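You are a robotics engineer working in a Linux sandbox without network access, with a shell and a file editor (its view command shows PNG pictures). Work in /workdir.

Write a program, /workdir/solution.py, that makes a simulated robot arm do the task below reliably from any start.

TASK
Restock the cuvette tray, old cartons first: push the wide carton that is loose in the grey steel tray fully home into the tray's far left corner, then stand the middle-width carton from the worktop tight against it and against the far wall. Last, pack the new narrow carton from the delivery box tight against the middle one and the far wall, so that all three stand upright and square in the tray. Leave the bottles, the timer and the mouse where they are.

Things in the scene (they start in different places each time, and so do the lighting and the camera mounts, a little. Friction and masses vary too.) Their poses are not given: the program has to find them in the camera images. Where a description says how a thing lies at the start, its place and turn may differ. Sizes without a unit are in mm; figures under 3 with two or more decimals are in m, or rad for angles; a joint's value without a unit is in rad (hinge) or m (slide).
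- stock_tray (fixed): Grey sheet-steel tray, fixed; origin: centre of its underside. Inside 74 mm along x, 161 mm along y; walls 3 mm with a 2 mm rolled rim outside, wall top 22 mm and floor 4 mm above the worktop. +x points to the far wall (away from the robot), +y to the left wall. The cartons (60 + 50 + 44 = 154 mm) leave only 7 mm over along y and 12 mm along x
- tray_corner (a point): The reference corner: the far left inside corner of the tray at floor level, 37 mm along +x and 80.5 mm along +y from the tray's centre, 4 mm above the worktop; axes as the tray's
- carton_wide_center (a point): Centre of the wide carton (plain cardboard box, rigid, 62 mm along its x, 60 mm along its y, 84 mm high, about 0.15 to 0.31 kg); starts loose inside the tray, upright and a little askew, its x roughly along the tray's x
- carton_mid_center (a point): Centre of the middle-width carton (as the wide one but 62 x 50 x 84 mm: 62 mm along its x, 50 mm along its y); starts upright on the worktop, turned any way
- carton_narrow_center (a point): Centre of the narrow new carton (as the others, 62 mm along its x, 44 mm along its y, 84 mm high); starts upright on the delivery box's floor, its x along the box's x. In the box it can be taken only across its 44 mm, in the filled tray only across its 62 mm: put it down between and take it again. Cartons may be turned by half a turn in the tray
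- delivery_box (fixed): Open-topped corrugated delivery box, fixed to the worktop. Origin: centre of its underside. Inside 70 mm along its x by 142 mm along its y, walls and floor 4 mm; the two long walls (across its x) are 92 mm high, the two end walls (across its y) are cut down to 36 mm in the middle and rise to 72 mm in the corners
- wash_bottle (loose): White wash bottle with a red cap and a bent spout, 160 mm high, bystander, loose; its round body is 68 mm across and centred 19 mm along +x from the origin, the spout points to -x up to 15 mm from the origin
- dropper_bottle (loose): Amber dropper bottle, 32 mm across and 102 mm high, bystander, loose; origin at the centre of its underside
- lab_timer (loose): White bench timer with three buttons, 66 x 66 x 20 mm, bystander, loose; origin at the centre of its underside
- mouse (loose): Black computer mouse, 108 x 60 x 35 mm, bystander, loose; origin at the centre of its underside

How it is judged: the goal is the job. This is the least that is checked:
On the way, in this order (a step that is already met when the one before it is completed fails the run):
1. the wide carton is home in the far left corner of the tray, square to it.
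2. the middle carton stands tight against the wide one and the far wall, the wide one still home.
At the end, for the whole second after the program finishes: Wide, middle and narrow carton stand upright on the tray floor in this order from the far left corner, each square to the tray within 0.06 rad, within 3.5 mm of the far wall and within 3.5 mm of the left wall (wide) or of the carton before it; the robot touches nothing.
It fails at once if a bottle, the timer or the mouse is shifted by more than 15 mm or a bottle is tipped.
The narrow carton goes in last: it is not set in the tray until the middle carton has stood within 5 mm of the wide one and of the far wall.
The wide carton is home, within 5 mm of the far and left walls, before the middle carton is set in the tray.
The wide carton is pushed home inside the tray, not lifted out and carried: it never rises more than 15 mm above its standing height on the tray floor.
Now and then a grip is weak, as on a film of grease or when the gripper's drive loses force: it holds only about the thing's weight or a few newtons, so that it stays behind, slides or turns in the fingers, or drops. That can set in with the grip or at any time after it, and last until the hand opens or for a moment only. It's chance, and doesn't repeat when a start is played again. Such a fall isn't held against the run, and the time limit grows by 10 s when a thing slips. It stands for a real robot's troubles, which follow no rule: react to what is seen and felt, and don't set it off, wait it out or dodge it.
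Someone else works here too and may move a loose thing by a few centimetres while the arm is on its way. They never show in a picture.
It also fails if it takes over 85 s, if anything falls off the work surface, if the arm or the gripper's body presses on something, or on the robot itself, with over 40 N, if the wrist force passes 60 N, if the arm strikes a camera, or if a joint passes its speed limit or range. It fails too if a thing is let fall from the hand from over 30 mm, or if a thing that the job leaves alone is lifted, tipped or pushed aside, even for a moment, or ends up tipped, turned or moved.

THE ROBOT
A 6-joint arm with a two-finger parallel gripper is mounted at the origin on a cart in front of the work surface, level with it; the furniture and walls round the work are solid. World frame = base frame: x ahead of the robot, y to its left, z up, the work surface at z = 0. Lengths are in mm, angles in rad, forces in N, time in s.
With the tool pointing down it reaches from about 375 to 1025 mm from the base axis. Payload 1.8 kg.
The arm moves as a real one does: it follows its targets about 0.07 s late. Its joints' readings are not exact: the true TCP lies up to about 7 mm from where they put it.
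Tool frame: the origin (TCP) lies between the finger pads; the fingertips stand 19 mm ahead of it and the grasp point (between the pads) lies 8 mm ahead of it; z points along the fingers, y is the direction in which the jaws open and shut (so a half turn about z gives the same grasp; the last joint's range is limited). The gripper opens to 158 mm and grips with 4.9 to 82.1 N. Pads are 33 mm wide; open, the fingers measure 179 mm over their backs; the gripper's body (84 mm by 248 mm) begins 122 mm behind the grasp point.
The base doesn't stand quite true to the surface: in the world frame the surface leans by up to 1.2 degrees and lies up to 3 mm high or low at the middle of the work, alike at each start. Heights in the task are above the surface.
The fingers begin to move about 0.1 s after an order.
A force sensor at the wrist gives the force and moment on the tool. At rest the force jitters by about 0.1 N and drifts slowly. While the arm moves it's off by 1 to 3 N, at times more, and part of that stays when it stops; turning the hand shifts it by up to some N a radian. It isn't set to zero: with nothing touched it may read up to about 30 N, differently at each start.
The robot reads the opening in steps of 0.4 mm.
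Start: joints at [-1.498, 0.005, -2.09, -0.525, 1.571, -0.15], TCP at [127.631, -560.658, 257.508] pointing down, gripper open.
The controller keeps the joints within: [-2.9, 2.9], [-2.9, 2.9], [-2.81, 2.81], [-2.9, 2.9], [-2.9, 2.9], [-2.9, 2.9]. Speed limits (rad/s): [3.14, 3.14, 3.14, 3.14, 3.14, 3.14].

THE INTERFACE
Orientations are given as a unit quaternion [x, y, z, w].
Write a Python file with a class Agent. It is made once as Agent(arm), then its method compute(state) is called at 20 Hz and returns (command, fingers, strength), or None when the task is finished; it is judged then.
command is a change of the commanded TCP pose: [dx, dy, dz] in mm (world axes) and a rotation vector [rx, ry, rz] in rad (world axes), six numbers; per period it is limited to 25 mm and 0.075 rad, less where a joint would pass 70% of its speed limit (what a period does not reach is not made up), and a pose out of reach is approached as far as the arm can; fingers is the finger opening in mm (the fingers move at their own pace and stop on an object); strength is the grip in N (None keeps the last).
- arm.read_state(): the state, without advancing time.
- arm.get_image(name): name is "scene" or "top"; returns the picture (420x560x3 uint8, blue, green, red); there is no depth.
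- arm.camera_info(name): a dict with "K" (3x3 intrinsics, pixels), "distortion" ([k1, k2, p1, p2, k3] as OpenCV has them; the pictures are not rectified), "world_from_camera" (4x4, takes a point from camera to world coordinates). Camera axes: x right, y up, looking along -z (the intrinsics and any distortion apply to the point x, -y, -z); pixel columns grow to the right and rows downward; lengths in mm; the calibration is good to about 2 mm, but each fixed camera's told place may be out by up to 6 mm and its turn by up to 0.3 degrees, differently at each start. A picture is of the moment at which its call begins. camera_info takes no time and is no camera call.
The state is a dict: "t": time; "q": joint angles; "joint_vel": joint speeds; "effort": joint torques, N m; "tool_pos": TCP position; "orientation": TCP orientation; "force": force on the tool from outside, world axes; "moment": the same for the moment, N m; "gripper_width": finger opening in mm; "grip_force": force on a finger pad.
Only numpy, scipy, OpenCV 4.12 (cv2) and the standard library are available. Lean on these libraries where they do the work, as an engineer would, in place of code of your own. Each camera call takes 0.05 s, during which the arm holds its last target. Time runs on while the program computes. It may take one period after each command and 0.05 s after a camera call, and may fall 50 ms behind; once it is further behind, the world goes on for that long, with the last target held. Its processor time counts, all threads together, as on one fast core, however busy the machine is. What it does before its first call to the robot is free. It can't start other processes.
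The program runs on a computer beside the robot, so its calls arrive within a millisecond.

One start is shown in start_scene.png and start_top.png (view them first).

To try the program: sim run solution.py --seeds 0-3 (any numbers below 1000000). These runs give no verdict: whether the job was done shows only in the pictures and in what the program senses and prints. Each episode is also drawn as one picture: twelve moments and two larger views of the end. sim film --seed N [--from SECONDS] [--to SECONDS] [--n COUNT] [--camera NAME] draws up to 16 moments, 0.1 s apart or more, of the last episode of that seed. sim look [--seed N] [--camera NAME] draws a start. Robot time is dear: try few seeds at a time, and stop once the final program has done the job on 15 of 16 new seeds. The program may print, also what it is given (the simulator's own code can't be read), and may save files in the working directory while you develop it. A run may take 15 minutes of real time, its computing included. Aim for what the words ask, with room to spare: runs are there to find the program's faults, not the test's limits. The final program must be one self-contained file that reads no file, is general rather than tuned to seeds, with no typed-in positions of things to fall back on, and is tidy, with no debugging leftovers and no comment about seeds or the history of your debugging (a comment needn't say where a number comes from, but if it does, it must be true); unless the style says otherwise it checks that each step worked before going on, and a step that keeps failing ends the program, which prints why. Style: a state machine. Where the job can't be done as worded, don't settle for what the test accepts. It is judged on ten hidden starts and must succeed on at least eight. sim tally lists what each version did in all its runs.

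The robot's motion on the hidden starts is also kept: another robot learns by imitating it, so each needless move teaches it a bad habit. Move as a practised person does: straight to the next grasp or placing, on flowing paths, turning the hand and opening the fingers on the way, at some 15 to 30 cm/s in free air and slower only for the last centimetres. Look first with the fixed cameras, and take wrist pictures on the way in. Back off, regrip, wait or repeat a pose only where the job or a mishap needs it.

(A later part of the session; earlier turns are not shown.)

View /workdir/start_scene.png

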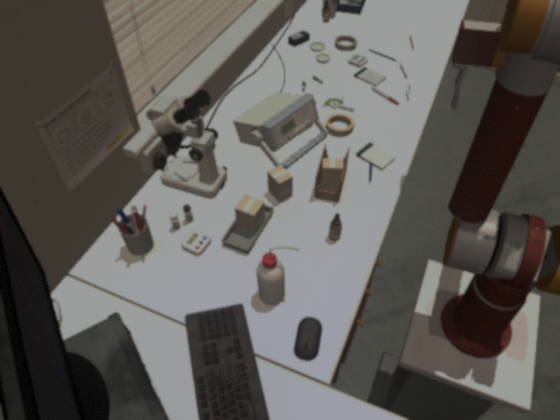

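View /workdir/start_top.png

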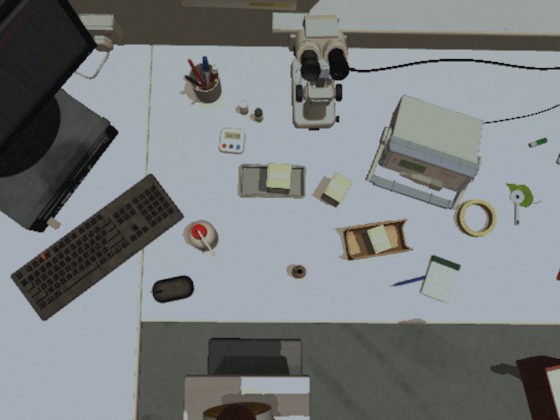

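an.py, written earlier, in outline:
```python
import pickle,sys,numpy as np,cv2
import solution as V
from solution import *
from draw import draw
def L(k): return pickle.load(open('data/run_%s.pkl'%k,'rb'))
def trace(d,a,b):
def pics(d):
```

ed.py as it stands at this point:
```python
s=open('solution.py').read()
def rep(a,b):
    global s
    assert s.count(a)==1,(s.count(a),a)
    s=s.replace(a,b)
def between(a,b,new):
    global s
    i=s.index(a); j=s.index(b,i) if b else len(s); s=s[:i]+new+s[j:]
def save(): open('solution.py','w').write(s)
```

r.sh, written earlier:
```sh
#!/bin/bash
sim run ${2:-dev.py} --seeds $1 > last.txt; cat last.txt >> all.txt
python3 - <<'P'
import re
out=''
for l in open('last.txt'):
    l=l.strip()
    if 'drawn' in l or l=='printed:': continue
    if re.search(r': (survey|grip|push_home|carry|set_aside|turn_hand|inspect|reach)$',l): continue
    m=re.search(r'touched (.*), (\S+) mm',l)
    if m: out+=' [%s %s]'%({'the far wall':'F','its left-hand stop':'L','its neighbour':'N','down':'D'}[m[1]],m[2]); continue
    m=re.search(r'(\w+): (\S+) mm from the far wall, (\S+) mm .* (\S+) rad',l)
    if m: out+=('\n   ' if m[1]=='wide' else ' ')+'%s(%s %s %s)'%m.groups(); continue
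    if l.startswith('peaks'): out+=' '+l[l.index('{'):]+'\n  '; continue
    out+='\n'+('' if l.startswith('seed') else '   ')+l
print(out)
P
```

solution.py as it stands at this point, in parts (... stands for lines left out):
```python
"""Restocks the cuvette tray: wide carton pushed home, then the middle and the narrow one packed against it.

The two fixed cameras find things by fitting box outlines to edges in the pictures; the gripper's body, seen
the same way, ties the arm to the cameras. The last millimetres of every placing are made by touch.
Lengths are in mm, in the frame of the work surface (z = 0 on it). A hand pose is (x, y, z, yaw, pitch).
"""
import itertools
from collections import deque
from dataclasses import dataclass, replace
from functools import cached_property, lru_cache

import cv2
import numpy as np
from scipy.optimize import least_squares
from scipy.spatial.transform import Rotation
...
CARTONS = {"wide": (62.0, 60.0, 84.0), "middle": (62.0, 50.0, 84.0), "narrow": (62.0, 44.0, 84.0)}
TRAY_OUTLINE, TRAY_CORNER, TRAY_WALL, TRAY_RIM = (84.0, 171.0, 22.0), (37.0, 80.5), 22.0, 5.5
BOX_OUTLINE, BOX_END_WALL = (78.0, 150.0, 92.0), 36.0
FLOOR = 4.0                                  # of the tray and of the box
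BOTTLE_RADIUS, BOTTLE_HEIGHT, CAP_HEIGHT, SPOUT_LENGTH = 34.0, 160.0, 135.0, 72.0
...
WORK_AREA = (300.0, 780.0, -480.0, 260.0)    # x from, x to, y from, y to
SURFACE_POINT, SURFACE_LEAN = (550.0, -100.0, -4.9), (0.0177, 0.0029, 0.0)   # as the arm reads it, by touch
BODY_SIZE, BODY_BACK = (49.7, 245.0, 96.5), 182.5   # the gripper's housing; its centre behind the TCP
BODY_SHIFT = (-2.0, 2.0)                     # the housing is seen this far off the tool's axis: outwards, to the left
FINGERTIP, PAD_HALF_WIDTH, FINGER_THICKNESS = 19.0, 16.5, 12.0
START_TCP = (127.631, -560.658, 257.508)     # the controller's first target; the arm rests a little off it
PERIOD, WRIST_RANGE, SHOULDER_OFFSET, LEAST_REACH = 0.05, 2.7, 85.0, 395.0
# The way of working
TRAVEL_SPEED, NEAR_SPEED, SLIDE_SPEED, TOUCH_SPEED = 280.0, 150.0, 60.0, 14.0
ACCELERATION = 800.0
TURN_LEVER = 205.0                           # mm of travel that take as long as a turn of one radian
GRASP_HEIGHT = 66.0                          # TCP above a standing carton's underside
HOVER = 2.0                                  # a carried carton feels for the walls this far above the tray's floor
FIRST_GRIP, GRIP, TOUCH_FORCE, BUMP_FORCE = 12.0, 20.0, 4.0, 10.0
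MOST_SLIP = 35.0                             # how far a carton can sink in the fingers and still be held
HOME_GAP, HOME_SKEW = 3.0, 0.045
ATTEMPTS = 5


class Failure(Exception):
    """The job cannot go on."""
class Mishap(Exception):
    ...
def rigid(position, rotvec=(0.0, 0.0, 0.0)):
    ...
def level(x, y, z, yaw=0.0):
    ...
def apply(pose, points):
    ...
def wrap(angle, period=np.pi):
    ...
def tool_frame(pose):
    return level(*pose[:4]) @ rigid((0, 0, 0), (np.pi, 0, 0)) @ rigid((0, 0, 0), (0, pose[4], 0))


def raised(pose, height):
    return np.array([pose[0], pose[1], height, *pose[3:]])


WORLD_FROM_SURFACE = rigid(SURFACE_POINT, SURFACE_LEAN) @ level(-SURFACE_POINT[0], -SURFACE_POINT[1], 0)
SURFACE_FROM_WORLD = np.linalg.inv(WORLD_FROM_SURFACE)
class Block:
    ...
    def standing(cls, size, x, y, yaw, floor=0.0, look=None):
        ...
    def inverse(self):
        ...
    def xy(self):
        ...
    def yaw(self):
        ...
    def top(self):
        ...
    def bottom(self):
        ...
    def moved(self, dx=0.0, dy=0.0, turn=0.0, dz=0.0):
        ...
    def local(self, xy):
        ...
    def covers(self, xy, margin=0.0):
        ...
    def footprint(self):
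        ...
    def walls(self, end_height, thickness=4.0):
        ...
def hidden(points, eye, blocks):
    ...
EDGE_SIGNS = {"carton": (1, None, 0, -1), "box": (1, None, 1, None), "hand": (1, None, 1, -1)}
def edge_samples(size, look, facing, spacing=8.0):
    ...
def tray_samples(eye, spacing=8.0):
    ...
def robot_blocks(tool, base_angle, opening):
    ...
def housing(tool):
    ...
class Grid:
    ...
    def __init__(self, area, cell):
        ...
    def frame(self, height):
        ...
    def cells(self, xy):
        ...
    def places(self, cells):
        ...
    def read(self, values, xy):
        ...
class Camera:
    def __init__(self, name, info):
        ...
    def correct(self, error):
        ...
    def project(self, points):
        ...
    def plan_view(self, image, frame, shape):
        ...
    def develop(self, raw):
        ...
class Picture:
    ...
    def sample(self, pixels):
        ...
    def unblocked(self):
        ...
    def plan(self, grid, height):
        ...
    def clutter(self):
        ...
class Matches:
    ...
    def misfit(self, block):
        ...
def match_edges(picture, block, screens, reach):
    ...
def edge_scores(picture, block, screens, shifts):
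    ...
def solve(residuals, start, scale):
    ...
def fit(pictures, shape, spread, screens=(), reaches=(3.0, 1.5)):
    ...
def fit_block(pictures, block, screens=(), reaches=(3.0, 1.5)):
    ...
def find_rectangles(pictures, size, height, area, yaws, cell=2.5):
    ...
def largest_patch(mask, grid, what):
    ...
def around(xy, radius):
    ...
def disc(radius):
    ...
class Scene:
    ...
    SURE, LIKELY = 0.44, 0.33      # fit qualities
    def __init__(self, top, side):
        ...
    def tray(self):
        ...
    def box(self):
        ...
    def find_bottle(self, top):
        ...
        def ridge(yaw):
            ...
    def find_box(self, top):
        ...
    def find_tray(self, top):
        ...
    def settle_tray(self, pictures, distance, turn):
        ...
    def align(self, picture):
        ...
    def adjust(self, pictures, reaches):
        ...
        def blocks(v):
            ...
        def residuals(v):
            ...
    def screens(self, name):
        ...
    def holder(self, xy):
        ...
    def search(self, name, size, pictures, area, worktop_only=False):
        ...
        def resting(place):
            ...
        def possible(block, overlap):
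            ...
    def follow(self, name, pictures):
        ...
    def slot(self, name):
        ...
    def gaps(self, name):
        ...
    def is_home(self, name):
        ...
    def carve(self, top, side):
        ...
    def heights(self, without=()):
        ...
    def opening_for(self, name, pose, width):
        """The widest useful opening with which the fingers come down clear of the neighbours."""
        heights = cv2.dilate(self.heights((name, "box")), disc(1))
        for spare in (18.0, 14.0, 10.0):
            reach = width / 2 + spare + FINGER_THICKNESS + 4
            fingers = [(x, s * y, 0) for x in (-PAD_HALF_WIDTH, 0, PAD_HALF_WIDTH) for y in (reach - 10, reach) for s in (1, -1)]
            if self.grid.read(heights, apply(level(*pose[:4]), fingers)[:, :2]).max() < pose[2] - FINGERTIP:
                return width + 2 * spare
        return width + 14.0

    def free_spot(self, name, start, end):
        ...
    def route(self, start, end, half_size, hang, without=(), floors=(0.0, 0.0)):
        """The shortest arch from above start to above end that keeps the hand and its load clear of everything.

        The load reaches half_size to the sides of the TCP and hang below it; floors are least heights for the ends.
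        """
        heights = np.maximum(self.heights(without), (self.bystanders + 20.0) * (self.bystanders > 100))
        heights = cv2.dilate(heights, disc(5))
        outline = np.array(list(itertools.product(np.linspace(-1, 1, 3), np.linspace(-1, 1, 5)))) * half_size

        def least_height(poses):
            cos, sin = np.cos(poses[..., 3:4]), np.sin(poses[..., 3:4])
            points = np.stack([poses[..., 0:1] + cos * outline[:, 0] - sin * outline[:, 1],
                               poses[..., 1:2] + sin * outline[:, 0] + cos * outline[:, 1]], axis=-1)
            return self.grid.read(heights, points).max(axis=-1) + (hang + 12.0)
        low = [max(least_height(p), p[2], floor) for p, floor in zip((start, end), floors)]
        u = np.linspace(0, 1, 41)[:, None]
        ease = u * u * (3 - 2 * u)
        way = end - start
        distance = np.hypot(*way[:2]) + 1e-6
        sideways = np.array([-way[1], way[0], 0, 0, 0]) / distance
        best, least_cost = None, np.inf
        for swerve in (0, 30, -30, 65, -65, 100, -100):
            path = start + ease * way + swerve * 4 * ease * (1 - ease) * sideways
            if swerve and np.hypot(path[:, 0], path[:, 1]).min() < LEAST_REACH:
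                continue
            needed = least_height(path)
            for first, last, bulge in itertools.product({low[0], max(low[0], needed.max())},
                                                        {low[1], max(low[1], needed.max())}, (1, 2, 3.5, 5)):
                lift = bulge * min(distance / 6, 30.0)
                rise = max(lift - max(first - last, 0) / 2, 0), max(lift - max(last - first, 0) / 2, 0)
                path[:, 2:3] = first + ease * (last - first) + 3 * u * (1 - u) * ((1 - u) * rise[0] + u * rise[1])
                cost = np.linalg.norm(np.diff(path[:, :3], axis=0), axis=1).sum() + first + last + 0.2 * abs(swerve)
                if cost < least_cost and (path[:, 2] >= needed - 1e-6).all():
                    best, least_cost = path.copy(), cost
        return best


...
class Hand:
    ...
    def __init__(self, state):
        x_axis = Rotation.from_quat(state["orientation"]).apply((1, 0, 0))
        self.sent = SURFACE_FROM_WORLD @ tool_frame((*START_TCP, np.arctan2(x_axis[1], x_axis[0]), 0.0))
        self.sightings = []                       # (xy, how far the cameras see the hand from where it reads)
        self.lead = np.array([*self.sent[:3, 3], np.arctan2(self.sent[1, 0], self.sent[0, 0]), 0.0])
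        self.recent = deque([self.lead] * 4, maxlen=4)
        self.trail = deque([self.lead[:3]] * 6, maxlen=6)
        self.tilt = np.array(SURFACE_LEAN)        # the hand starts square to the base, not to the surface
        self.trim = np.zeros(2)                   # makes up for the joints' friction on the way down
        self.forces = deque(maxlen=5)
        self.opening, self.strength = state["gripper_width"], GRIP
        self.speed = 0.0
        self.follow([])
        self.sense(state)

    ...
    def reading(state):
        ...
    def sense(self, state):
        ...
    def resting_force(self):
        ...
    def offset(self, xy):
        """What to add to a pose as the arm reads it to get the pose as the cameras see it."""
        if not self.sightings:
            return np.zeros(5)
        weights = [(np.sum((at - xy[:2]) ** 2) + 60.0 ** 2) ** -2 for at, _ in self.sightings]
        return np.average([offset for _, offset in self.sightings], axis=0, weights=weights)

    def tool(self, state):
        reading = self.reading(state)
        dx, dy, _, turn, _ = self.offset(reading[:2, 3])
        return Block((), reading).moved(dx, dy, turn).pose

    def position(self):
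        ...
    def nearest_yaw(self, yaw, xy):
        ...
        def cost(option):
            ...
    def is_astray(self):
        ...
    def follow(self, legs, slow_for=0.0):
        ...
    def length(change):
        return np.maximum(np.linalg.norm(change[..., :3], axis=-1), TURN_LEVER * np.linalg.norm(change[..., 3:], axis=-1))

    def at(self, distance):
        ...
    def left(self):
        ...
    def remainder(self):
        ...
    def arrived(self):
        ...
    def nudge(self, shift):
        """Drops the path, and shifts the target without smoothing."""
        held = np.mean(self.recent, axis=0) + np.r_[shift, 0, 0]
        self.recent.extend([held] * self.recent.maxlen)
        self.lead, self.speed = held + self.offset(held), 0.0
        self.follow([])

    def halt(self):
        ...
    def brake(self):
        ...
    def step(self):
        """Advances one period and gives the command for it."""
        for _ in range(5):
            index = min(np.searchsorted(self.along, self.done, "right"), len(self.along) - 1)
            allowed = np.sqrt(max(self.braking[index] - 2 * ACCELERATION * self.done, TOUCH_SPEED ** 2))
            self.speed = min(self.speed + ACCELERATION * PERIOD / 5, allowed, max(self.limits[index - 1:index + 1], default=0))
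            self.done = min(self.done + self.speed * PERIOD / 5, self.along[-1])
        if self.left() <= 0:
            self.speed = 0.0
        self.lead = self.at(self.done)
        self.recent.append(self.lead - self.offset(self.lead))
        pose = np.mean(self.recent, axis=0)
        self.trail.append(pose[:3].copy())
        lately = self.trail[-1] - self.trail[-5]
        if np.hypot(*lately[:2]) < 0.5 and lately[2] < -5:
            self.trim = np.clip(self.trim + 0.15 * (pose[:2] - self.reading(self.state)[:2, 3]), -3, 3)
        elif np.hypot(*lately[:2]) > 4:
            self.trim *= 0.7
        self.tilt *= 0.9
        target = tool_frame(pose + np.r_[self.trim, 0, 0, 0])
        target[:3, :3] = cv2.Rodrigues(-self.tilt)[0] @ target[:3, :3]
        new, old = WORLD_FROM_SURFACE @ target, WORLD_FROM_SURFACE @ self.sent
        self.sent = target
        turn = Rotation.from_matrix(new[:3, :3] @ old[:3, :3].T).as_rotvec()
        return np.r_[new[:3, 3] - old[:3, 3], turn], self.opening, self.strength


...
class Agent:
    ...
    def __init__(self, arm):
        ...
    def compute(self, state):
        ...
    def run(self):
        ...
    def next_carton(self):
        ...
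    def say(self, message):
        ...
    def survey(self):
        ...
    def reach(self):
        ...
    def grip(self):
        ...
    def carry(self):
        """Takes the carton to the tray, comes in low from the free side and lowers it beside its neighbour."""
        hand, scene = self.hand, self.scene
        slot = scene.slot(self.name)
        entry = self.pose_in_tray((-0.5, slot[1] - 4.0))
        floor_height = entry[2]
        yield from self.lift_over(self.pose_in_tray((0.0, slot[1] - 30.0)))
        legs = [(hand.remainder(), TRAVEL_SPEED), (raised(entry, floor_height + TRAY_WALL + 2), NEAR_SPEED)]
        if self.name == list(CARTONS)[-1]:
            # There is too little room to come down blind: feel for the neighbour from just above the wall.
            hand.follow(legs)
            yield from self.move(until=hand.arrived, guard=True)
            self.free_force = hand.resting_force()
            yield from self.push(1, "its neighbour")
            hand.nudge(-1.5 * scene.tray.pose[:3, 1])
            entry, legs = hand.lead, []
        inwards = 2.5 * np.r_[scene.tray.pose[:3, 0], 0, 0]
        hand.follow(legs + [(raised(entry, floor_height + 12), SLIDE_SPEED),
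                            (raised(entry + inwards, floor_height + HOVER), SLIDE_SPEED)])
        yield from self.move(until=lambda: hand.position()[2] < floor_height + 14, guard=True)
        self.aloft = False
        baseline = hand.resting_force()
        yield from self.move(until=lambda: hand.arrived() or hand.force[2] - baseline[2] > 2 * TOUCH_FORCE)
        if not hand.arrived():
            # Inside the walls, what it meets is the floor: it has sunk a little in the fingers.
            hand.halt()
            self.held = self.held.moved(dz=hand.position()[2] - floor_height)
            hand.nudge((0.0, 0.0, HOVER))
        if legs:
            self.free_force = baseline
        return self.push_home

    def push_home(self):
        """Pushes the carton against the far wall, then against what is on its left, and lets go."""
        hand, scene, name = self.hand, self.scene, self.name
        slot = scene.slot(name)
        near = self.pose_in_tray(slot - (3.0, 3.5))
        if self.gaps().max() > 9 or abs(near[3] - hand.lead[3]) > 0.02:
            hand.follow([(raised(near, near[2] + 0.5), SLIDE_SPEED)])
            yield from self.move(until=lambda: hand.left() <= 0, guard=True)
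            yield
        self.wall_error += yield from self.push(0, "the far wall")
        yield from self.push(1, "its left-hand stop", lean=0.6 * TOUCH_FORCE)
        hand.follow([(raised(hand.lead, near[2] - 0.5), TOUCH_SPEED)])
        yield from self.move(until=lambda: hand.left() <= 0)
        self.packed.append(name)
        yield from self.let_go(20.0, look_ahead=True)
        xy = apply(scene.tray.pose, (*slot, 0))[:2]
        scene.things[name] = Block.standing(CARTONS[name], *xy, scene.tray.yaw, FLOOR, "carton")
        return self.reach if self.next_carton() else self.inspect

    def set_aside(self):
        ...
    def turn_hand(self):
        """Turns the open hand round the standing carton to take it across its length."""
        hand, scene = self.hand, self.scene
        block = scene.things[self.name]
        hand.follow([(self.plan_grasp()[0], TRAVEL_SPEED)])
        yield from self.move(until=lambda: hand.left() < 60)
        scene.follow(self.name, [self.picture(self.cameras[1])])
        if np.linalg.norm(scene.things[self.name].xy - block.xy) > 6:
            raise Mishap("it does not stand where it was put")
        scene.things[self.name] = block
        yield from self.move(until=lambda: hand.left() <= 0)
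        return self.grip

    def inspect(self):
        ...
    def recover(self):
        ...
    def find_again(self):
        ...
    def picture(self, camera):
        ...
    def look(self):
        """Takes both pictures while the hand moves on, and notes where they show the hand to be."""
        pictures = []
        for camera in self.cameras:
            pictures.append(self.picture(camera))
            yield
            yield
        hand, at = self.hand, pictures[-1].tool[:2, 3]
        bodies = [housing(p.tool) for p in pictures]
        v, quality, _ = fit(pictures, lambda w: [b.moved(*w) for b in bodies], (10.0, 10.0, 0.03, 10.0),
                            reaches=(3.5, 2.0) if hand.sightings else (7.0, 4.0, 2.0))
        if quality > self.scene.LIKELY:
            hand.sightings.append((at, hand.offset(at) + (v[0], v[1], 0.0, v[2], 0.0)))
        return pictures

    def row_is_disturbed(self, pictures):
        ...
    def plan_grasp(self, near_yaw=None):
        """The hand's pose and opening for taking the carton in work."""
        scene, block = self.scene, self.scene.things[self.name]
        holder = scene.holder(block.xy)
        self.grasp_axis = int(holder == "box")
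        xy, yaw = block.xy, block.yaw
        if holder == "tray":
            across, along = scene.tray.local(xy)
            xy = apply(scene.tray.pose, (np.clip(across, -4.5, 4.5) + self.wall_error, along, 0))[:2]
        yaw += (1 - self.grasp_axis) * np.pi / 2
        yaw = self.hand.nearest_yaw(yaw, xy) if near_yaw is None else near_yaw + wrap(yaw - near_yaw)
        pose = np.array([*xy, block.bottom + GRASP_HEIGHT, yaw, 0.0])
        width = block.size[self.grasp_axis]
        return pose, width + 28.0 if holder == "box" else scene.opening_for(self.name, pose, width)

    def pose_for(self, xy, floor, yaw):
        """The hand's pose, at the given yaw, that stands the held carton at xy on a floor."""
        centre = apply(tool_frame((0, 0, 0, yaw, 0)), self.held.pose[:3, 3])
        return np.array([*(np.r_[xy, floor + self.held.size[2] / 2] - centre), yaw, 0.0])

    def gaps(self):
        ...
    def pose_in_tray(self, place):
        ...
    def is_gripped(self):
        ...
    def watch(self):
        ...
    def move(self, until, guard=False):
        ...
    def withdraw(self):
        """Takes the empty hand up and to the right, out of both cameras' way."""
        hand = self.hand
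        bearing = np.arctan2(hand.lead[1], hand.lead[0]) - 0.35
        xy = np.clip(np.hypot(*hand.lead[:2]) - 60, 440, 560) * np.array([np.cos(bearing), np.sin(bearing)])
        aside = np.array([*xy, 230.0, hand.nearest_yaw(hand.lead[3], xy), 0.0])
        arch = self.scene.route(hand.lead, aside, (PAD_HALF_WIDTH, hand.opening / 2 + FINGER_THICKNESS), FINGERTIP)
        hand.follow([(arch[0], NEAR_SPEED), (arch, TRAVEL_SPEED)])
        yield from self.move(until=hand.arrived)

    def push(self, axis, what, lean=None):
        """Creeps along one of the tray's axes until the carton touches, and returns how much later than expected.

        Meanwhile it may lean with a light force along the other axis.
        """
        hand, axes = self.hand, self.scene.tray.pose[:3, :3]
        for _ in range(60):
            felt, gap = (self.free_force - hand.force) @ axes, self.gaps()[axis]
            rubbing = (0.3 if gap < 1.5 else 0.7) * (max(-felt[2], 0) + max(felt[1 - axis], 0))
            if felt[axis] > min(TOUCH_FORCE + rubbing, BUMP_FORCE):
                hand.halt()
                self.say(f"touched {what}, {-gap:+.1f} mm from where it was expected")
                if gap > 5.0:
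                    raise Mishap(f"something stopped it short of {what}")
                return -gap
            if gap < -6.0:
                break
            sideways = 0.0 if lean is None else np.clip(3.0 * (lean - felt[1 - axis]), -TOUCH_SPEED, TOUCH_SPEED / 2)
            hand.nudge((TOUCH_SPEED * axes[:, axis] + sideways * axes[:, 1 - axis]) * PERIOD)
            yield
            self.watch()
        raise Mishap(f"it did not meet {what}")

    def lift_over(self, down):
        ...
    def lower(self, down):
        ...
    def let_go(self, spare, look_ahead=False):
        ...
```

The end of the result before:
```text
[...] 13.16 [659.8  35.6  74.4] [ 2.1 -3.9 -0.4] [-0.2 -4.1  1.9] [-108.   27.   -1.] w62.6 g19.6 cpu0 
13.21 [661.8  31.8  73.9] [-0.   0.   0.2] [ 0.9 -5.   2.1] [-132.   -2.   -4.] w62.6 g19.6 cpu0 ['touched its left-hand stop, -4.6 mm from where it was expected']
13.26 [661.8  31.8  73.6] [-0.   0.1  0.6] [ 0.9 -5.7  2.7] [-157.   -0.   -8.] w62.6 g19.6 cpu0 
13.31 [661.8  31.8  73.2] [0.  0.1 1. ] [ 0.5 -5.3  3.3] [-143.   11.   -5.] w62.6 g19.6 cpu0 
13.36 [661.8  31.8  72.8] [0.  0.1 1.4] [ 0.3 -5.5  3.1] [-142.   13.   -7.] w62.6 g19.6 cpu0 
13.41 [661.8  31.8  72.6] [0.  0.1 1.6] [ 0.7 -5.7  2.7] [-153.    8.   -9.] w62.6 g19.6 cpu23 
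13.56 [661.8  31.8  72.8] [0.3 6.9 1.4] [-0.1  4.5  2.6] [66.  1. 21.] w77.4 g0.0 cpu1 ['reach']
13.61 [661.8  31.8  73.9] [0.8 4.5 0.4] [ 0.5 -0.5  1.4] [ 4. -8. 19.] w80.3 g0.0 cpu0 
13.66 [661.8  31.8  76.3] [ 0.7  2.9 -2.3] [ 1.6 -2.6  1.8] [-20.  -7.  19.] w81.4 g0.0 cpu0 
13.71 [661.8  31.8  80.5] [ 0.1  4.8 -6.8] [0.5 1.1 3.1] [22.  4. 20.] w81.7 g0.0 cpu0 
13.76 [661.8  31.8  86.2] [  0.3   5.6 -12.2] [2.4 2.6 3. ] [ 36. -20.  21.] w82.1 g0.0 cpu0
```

```bash
cd /workdir && cat > t20.py <<'E'
from an import *
for k in (415751,396572,395505,389437,389586,391742):
    d=L(k); lg=d['log']
    for i in range(1,len(lg)-5):
        if lg[i-1]['held'] and not lg[i]['held']:
            f=lg[i+5]['force']
            print(k,'%.2f'%lg[i]['t'],'F',lg[i]['force']-f,' '.join(str((lg[j]['pos']-lg[j]['sent'])[:2]) for j in range(i,i+6)))
E
python3 t20.py
```

```bash
cd /workdir && sim film --seed 13 --from 12.8 --to 14.0 --n 12 --camera top
```

```text
415751 7.36 F [-1.3 -7.7  5.8] [ 0. -0.] [ 0.1 -0.4] [-2.   4.4] [-0.9  2.4] [-0.1  2.4] [-1.   3.9]
415751 13.36 F [-0.1 -6.6  0. ] [0.  0.1] [0.  0.1] [0.3 6.9] [0.8 4.5] [0.7 2.9] [0.1 4.8]
415751 21.46 F [-2.4  0.7  0.6] [ 0. -0.] [ 0.6 -0.2] [ 0.5 -0.2] [ 0.5 -0.3] [ 0.1 -0.5] [ 0.6 -0.2]
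415751 27.06 F [-1.6 -2.9 -3.2] [0.  0.1] [0. 0.] [-0.   0.1] [1.4 2.5] [2.5 3.2] [2.2 2.2]
396572 6.85 F [-0.6  1.1 -2.1] [0. 0.] [ 0.8 -0. ] [1.  0.4] [0.5 0.6] [0.5 0.3] [1.  0.3]
396572 11.20 F [-2.3 -7.8  2.2] [0.  0.1] [0. 0.] [0.5 5.8] [0.6 3.1] [0.7 2.5] [0.7 4.6]
396572 14.65 F [-2.5  4.4 -3.3] [-15.8  14. ] [-16.2  15.5] [-14.6  15.9] [-11.7  14.1] [-8.7 11.2] [-6.1  8.6]
396572 20.80 F [-1.6 -7.1 -0.1] [ 0.1 -0. ] [0.1 0. ] [1.7 5.8] [1.3 3.5] [1.  2.7] [1.5 4.9]
396572 28.40 F [-2.9  1.1  5.2] [0. 0.] [ 0.3 -0.2] [ 0.3 -0.2] [ 0.3 -0.2] [-0.2 -0.2] [ 0.3 -0.2]
396572 34.35 F [-4.  -1.5 -0.2] [0. 0.] [0.  0.1] [-0.  0.] [2.3 2.2] [3.5 3.2] [2.6 1.7]
395505 7.48 F [-2.1 -8.1  7.4] [0.  0.1] [-0.   0.1] [-2.7  6.4] [-1.5  3.8] [-0.6  2.3] [-1.3  4.6]
395505 14.33 F [-0.4 -6.2  0.1] [-0.1  0.1] [-0.1  0.1] [0.2 6.2] [0.3 4.1] [-0.   2.9] [-0.5  4.6]
395505 22.23 F [-3.1 -0.1  2.5] [-0. -0.] [ 0.5 -0.1] [ 0.4 -0.1] [0.1 0.2] [-0.2  0. ] [0.4 0.1]
395505 29.93 F [-3.9 -2.5 -0.6] [ 0. -0.] [0.  0.1] [0.1 0. ] [1.4 2. ] [1.6 3.3] [1.2 2.5]
389437 6.87 F [ 1.8 -7.4  6.2] [ 0. -0.] [ 0.1 -0.2] [-2.7  5.4] [-1.1  3.4] [-0.3  3.3] [-1.7  4.8]
389437 13.07 F [-1.  -7.1  0.7] [0. 0.] [ 0.  -0.1] [1.2 6.1] [1.2 3.9] [1.  3.4] [1. 5.]
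389437 20.82 F [-3.6  0.4  8.7] [-0.  0.] [ 0.2 -0.1] [ 0.3 -0.1] [-0.1 -0. ] [-1.2  0.1] [-1.1  0.4]
389437 26.62 F [-4.  -3.3 -1. ] [0.  0.1] [ 0.  -0.1] [-0.  -0.1] [1.7 2.9] [2.9 3.6] [2.5 2.3]
389586 7.20 F [ 1.8 -7.8  2.1] [-0.   0.1] [-0.   0.1] [-1.2  5.9] [-0.4  3.5] [0.  2.9] [-0.7  4.6]
389586 15.00 F [ 2.2 -7.5  2. ] [0. 0.] [0.  0.1] [-0.   6.3] [0.3 3.9] [0.5 2.9] [0.1 5. ]
389586 21.50 F [-2.3  0.7  2.9] [0. 0.] [ 0.4 -0.1] [ 0.4 -0.1] [0.5 0.2] [0.2 0.2] [0.5 0.2]
389586 28.80 F [ 1.8 -4.9  0.4] [-0.   0.2] [-0.1  0.2] [-0.   0.2] [-0.1  3.4] [-0.5  4.7] [-0.3  2.8]
391742 7.48 F [ -1.1 -10.3   9.3] [-0.   0.1] [-0. -0.] [-2.5  5.3] [-1.   3.2] [0.  1.7] [-1.1  3.8]
391742 15.03 F [ 2.1 -7.2  0.4] [-0. -0.] [ 0. -0.] [-1.2  6.6] [-0.7  4.2] [0.  2.9] [-0.6  4.8]
391742 21.63 F [-3.6  0.3  5. ] [0. 0.] [0.6 0. ] [0.6 0. ] [0.5 0.2] [0.3 0.3] [0.5 0.1]
391742 27.43 F [-6.6 -1.7 18.4] [ 0.3 -0.1] [ 0.4 -0.2] [ 0.5 -0. ] [-0.5  2.2] [-3.5  2.5] [-2.4  2.1]
```

```text
picture: /workdir/pics/part_2_13.png
```

View /workdir/pics/part_2_13.png

```bash
cd /workdir && python3 an.py 415751 f 13 40 | grep -v '49.7'; python3 -c "
from an import *
d=L(415751); print({n:(Block(*b).xy,round(Block(*b).yaw,3)) for n,b in d['things'].items()})"
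```

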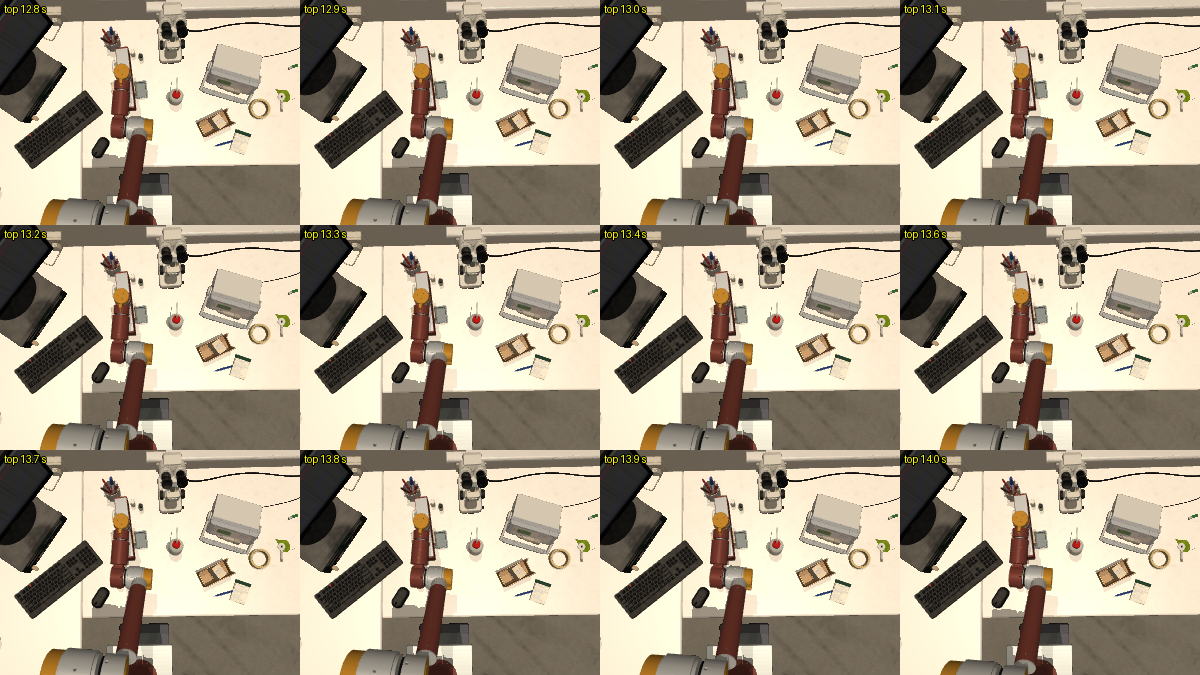

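```text
13.41 [8, 9] (62.0, 44.0, 84.0) [ 496.8 -380.4   46. ] yaw 0.61 [0.124, 0.045, -0.002] q0.52 34
15.96 [10, 11] (62.0, 44.0, 84.0) [ 499.7 -378.5   46. ] yaw 0.60 [3.072, 1.962, -0.012] q0.32 27
15.96 [10, 11] (62.0, 44.0, 84.0) [ 447.1 -443.2   42. ] yaw 0.51 [4.347, 1.028, -0.015] q0.10 66
15.96 [10, 11] (62.0, 44.0, 84.0) [ 440.7 -437.2   42. ] yaw 2.25 [2.134, 1.037, 0.156] q0.10 73
15.96 [10, 11] (62.0, 44.0, 84.0) [ 438.1 -440.6   42. ] yaw 2.40 [-1.497, -1.733, -0.042] q0.12 76
15.96 [10, 11] (62.0, 44.0, 84.0) [ 447.6 -417.9   42. ] yaw 1.22 [0.902, -1.787, -0.001] q0.11 61
15.96 [10, 11] (62.0, 44.0, 84.0) [ 434.9 -412.6   42. ] yaw 1.37 [1.222, -2.386, -0.202] q0.07 65
15.96 [10, 11] (62.0, 44.0, 84.0) [ 440.5 -424.    42. ] yaw 0.45 [1.271, -0.891, -0.076] q0.14 60
15.96 [10, 11] (62.0, 60.0, 84.0) [664.9  92.   46. ] yaw 0.10 [-0.223, 0.133, -0.037] q0.61 63
15.96 [10, 11] (62.0, 50.0, 84.0) [669.7  36.   46. ] yaw 0.13 [-0.741, -1.059, 0.033] q0.54 69
22.91 [12] (62.0, 44.0, 84.0) [577.8 -64.6  42. ] yaw 0.18 [0.958, -0.692, 0.076] q0.47 53
29.06 [13, 14] (62.0, 50.0, 84.0) [669.1  39.8  46. ] yaw 0.09 [-0.521, 3.71, -0.037] q0.30 61
29.06 [13, 14] (62.0, 50.0, 84.0) [669.1  39.8  46. ] yaw 0.09 [0.349, -0.893, -0.083] q0.30 61
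29.06 [13, 14] (62.0, 50.0, 84.0) [669.4  34.8  46. ] yaw -3.06 [-0.405, -1.567, 0.261] q0.26 55
29.06 [13, 14] (62.0, 50.0, 84.0) [721.   76.8  42. ] yaw 1.73 [-2.365, -1.696, -0.017] q0.09 65
29.06 [13, 14] (62.0, 50.0, 84.0) [730.2  85.1  42. ] yaw 0.01 [0.276, 1.587, 0.012] q0.14 65
29.06 [13, 14] (62.0, 50.0, 84.0) [616.8 -26.1  42. ] yaw 0.10 [2.036, 1.106, -0.073] q0.04 76
29.06 [13, 14] (62.0, 50.0, 84.0) [649.6  40.2  46. ] yaw -0.01 [2.22, -0.816, -0.012] q0.21 68
29.06 [13, 14] (62.0, 44.0, 84.0) [675.2  -9.6  46. ] yaw 0.12 [0.058, 1.074, 0.017] q0.55 61
{'bottle': (array([ 625., -183.]), np.float64(-0.043)), 'box': (array([ 495.8, -369.6]), np.float64(0.417)), 'tray': (array([664. ,  41.2]), np.float64(0.099)), 'wide': (array([664.8,  92. ]), np.float64(0.102)), 'narrow': (array([675.2,  -9.6]), np.float64(0.116)), 'middle': (array([669.7,  36. ]), np.float64(0.132))}
```

```bash
cd /workdir && cat > t21.py <<'E'
from an import *
import glob,os
for f in sorted(glob.glob('data/run_*.pkl'),key=os.path.getmtime)[-12:]:
    d=pickle.load(open(f,'rb')); tray=Block(*d['things']['tray']); out=[]; seen=set()
    for t,ids,bl,r in d['fits']:
        b=Block(*bl[0])
        if b.look=='carton' and t>6 and tray.covers(b.xy) and (t,b.size) not in seen:
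            seen.add((t,b.size))
            if r[1]>=0.44: out.append('%d:%+d/%d'%(b.size[1],1000*wrap(b.yaw-tray.yaw),r[2]))
            else: out.append('(%d q%.2f)'%(b.size[1],r[1]))
    print(f[9:15],' '.join(out))
E
python3 t21.py
```

```text
399763 60:+12/72 60:+0/63 50:+2/67 60:-2/49 (50 q0.00) 44:+0/42
390859 60:+18/70 60:+9/63 50:+14/67 60:+10/52 (50 q0.00) 44:+4/31
416707 60:-1/94 60:-6/63 50:-3/67 44:+1/27 44:+2/27 60:-9/60 (50 q0.00) 60:-8/60 (50 q0.00) (44 q0.44)
416898 (60 q0.43) (50 q0.20) (50 q0.28) 60:+11/87 60:+8/63 50:+20/60 (44 q0.18) 60:+9/63 50:+20/60 60:+15/63 (50 q0.15) (44 q0.32)
404594 60:-3/81 60:-3/63 50:-26/67 60:+10/59 (50 q0.00) (44 q0.41)
392914 60:+0/94 60:+3/63 (50 q0.42) 60:+0/63 (50 q0.13) (44 q0.42)
391742 60:+0/83 60:+6/63 50:+1/67 60:+3/63 (50 q0.00) 44:+2/61
415751 60:+40/57 60:+3/63 50:+32/69 60:+3/76 (50 q0.30) 44:+17/61
389586 60:-11/79 60:-4/93 60:+4/63 50:+7/60 60:+0/63 (50 q0.00) 44:+9/54
389437 60:+4/75 60:-14/63 50:-22/67 60:-4/63 (50 q0.00) 44:-10/60
395505 60:-1/81 60:-13/63 50:+2/67 60:-8/63 (50 q0.00) 44:+5/61
396572 (60 q0.15) 60:+1/90 60:+8/76 60:+7/82 60:+6/63 50:+23/60 60:+6/63 (50 q0.00) 44:+13/54
```

```bash
cd /workdir && cp solution.py keep_v1.py && cat > e30.py <<'E'
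from ed import *
# no pitch in hand poses
rep("A hand pose is (x, y, z, yaw, pitch).","A hand pose is (x, y, z, yaw), pointing down.")
rep("""    return level(*pose[:4]) @ rigid((0, 0, 0), (np.pi, 0, 0)) @ rigid((0, 0, 0), (0, pose[4], 0))""",
    """    return level(*pose) @ rigid((0, 0, 0), (np.pi, 0, 0))""")
rep("np.array([pose[0], pose[1], height, *pose[3:]])","np.array([pose[0], pose[1], height, pose[3]])")
rep("apply(level(*pose[:4]), fingers)","apply(level(*pose), fingers)")
rep("np.array([-way[1], way[0], 0, 0, 0])","np.array([-way[1], way[0], 0, 0])")
rep("np.arctan2(x_axis[1], x_axis[0]), 0.0))","np.arctan2(x_axis[1], x_axis[0])))")
rep("np.arctan2(self.sent[1, 0], self.sent[0, 0]), 0.0])","np.arctan2(self.sent[1, 0], self.sent[0, 0])])")
rep("return np.zeros(5)","return np.zeros(4)")
rep("dx, dy, _, turn, _ = self.offset","dx, dy, _, turn = self.offset")
rep("TURN_LEVER * np.linalg.norm(change[..., 3:], axis=-1))","TURN_LEVER * np.abs(change[..., 3]))")
rep("np.r_[shift, 0, 0]","np.r_[shift, 0]")
rep("np.r_[self.trim, 0, 0, 0]","np.r_[self.trim, 0, 0]")
rep("(v[0], v[1], 0.0, v[2], 0.0)","(v[0], v[1], 0.0, v[2])")
rep("block.bottom + GRASP_HEIGHT, yaw, 0.0])","block.bottom + GRASP_HEIGHT, yaw])")
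rep("tool_frame((0, 0, 0, yaw, 0))","tool_frame((0, 0, 0, yaw))")
rep("- centre), yaw, 0.0])","- centre), yaw])")
rep("hand.nearest_yaw(hand.lead[3], xy), 0.0])","hand.nearest_yaw(hand.lead[3], xy)])")
rep("2.5 * np.r_[scene.tray.pose[:3, 0], 0, 0]","2.5 * scene.tray.pose[:, 0]")
# stand-off and windows
rep("(-0.5, slot[1] - 4.0)","(-0.5, slot[1] - 6.0)")
rep("if self.gaps().max() > 9 or","if self.gaps().max() > 10 or")
rep("if gap > 5.0:","if gap > MOST_ERROR:")
rep("if gap < -6.0:","if gap < -MOST_ERROR:")
rep("""MOST_SLIP = 35.0   ""","""MOST_ERROR = 8.0                             # how far from where it is seen a wall or a neighbour may be felt
MOST_SLIP = 35.0   """)
rep("""        hand.follow([(raised(hand.lead, near[2] - 0.5), TOUCH_SPEED)])
""","""        # Easing off on the way down keeps the arm from springing forward when the fingers open.
        hand.follow([(raised(hand.lead - 2.5 * scene.tray.pose[:, 1], near[2] - 0.5), 2 * TOUCH_SPEED)])
""")
rep("""        yield from self.move(until=lambda: hand.left() <= 0)
        self.packed.append(name)""","""        yield from self.move(until=lambda: hand.left() <= 0)
        yield
        self.packed.append(name)""")
save()
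E
python3 e30.py && ./r.sh 13,17,18
```

```text

seed 13: stopped at 22.62 s: the force at the wrist passed 60 N (22.62 s, 0.56 s of it while the program computed) {'wrist_N': 63.73, 'joint_speed': 0.37}; upsets: ['carton_mid was moved 32 mm at 2.7 s']
   [F +0.2] [L +4.3] [F -1.0] [L -4.0]
   18.4 s  narrow: it slipped out of the fingers
   18.4 s  narrow: recover
   18.7 s  narrow: find_again
   22.6 s  narrow: the hand ran into something
   22.6 s  narrow: recover
seed 17: ran (29.79 s, 0.59 s of it while the program computed) {'wrist_N': 22.92, 'joint_speed': 0.43}
   [F +1.0] [L -0.5] [F -0.5] [L -0.0] [D +0.6] [N -0.2] [F -0.4] [L -0.3]
   wide(-0.4 0.0 -0.012) middle(0.3 -0.1 -0.001) narrow(0.9 0.9 0.014)
   log 412665 sightings [[7.0, -2.4, -10.1], [6.9, -2.8, -13.6], [5.1, -3.5, -14.5]]
seed 18: ran (30.04 s, 0.54 s of it while the program computed) {'wrist_N': 16.55, 'joint_speed': 0.5}; upsets: ['carton_mid was moved 35 mm at 3.2 s']
   [F -0.2] [L +0.0] [F +0.2] [L -1.5] [D +0.5] [N -0.8] [F -0.0] [L -0.8]
   wide(0.8 0.4 -0.010) middle(-0.1 0.0 0.007) narrow(0.1 -0.6 0.004)
   log 386496 sightings [[5.3, -0.1, -17.5], [7.7, -1.2, -14.7], [2.2, 3.5, -19.9]]
   3 run
```

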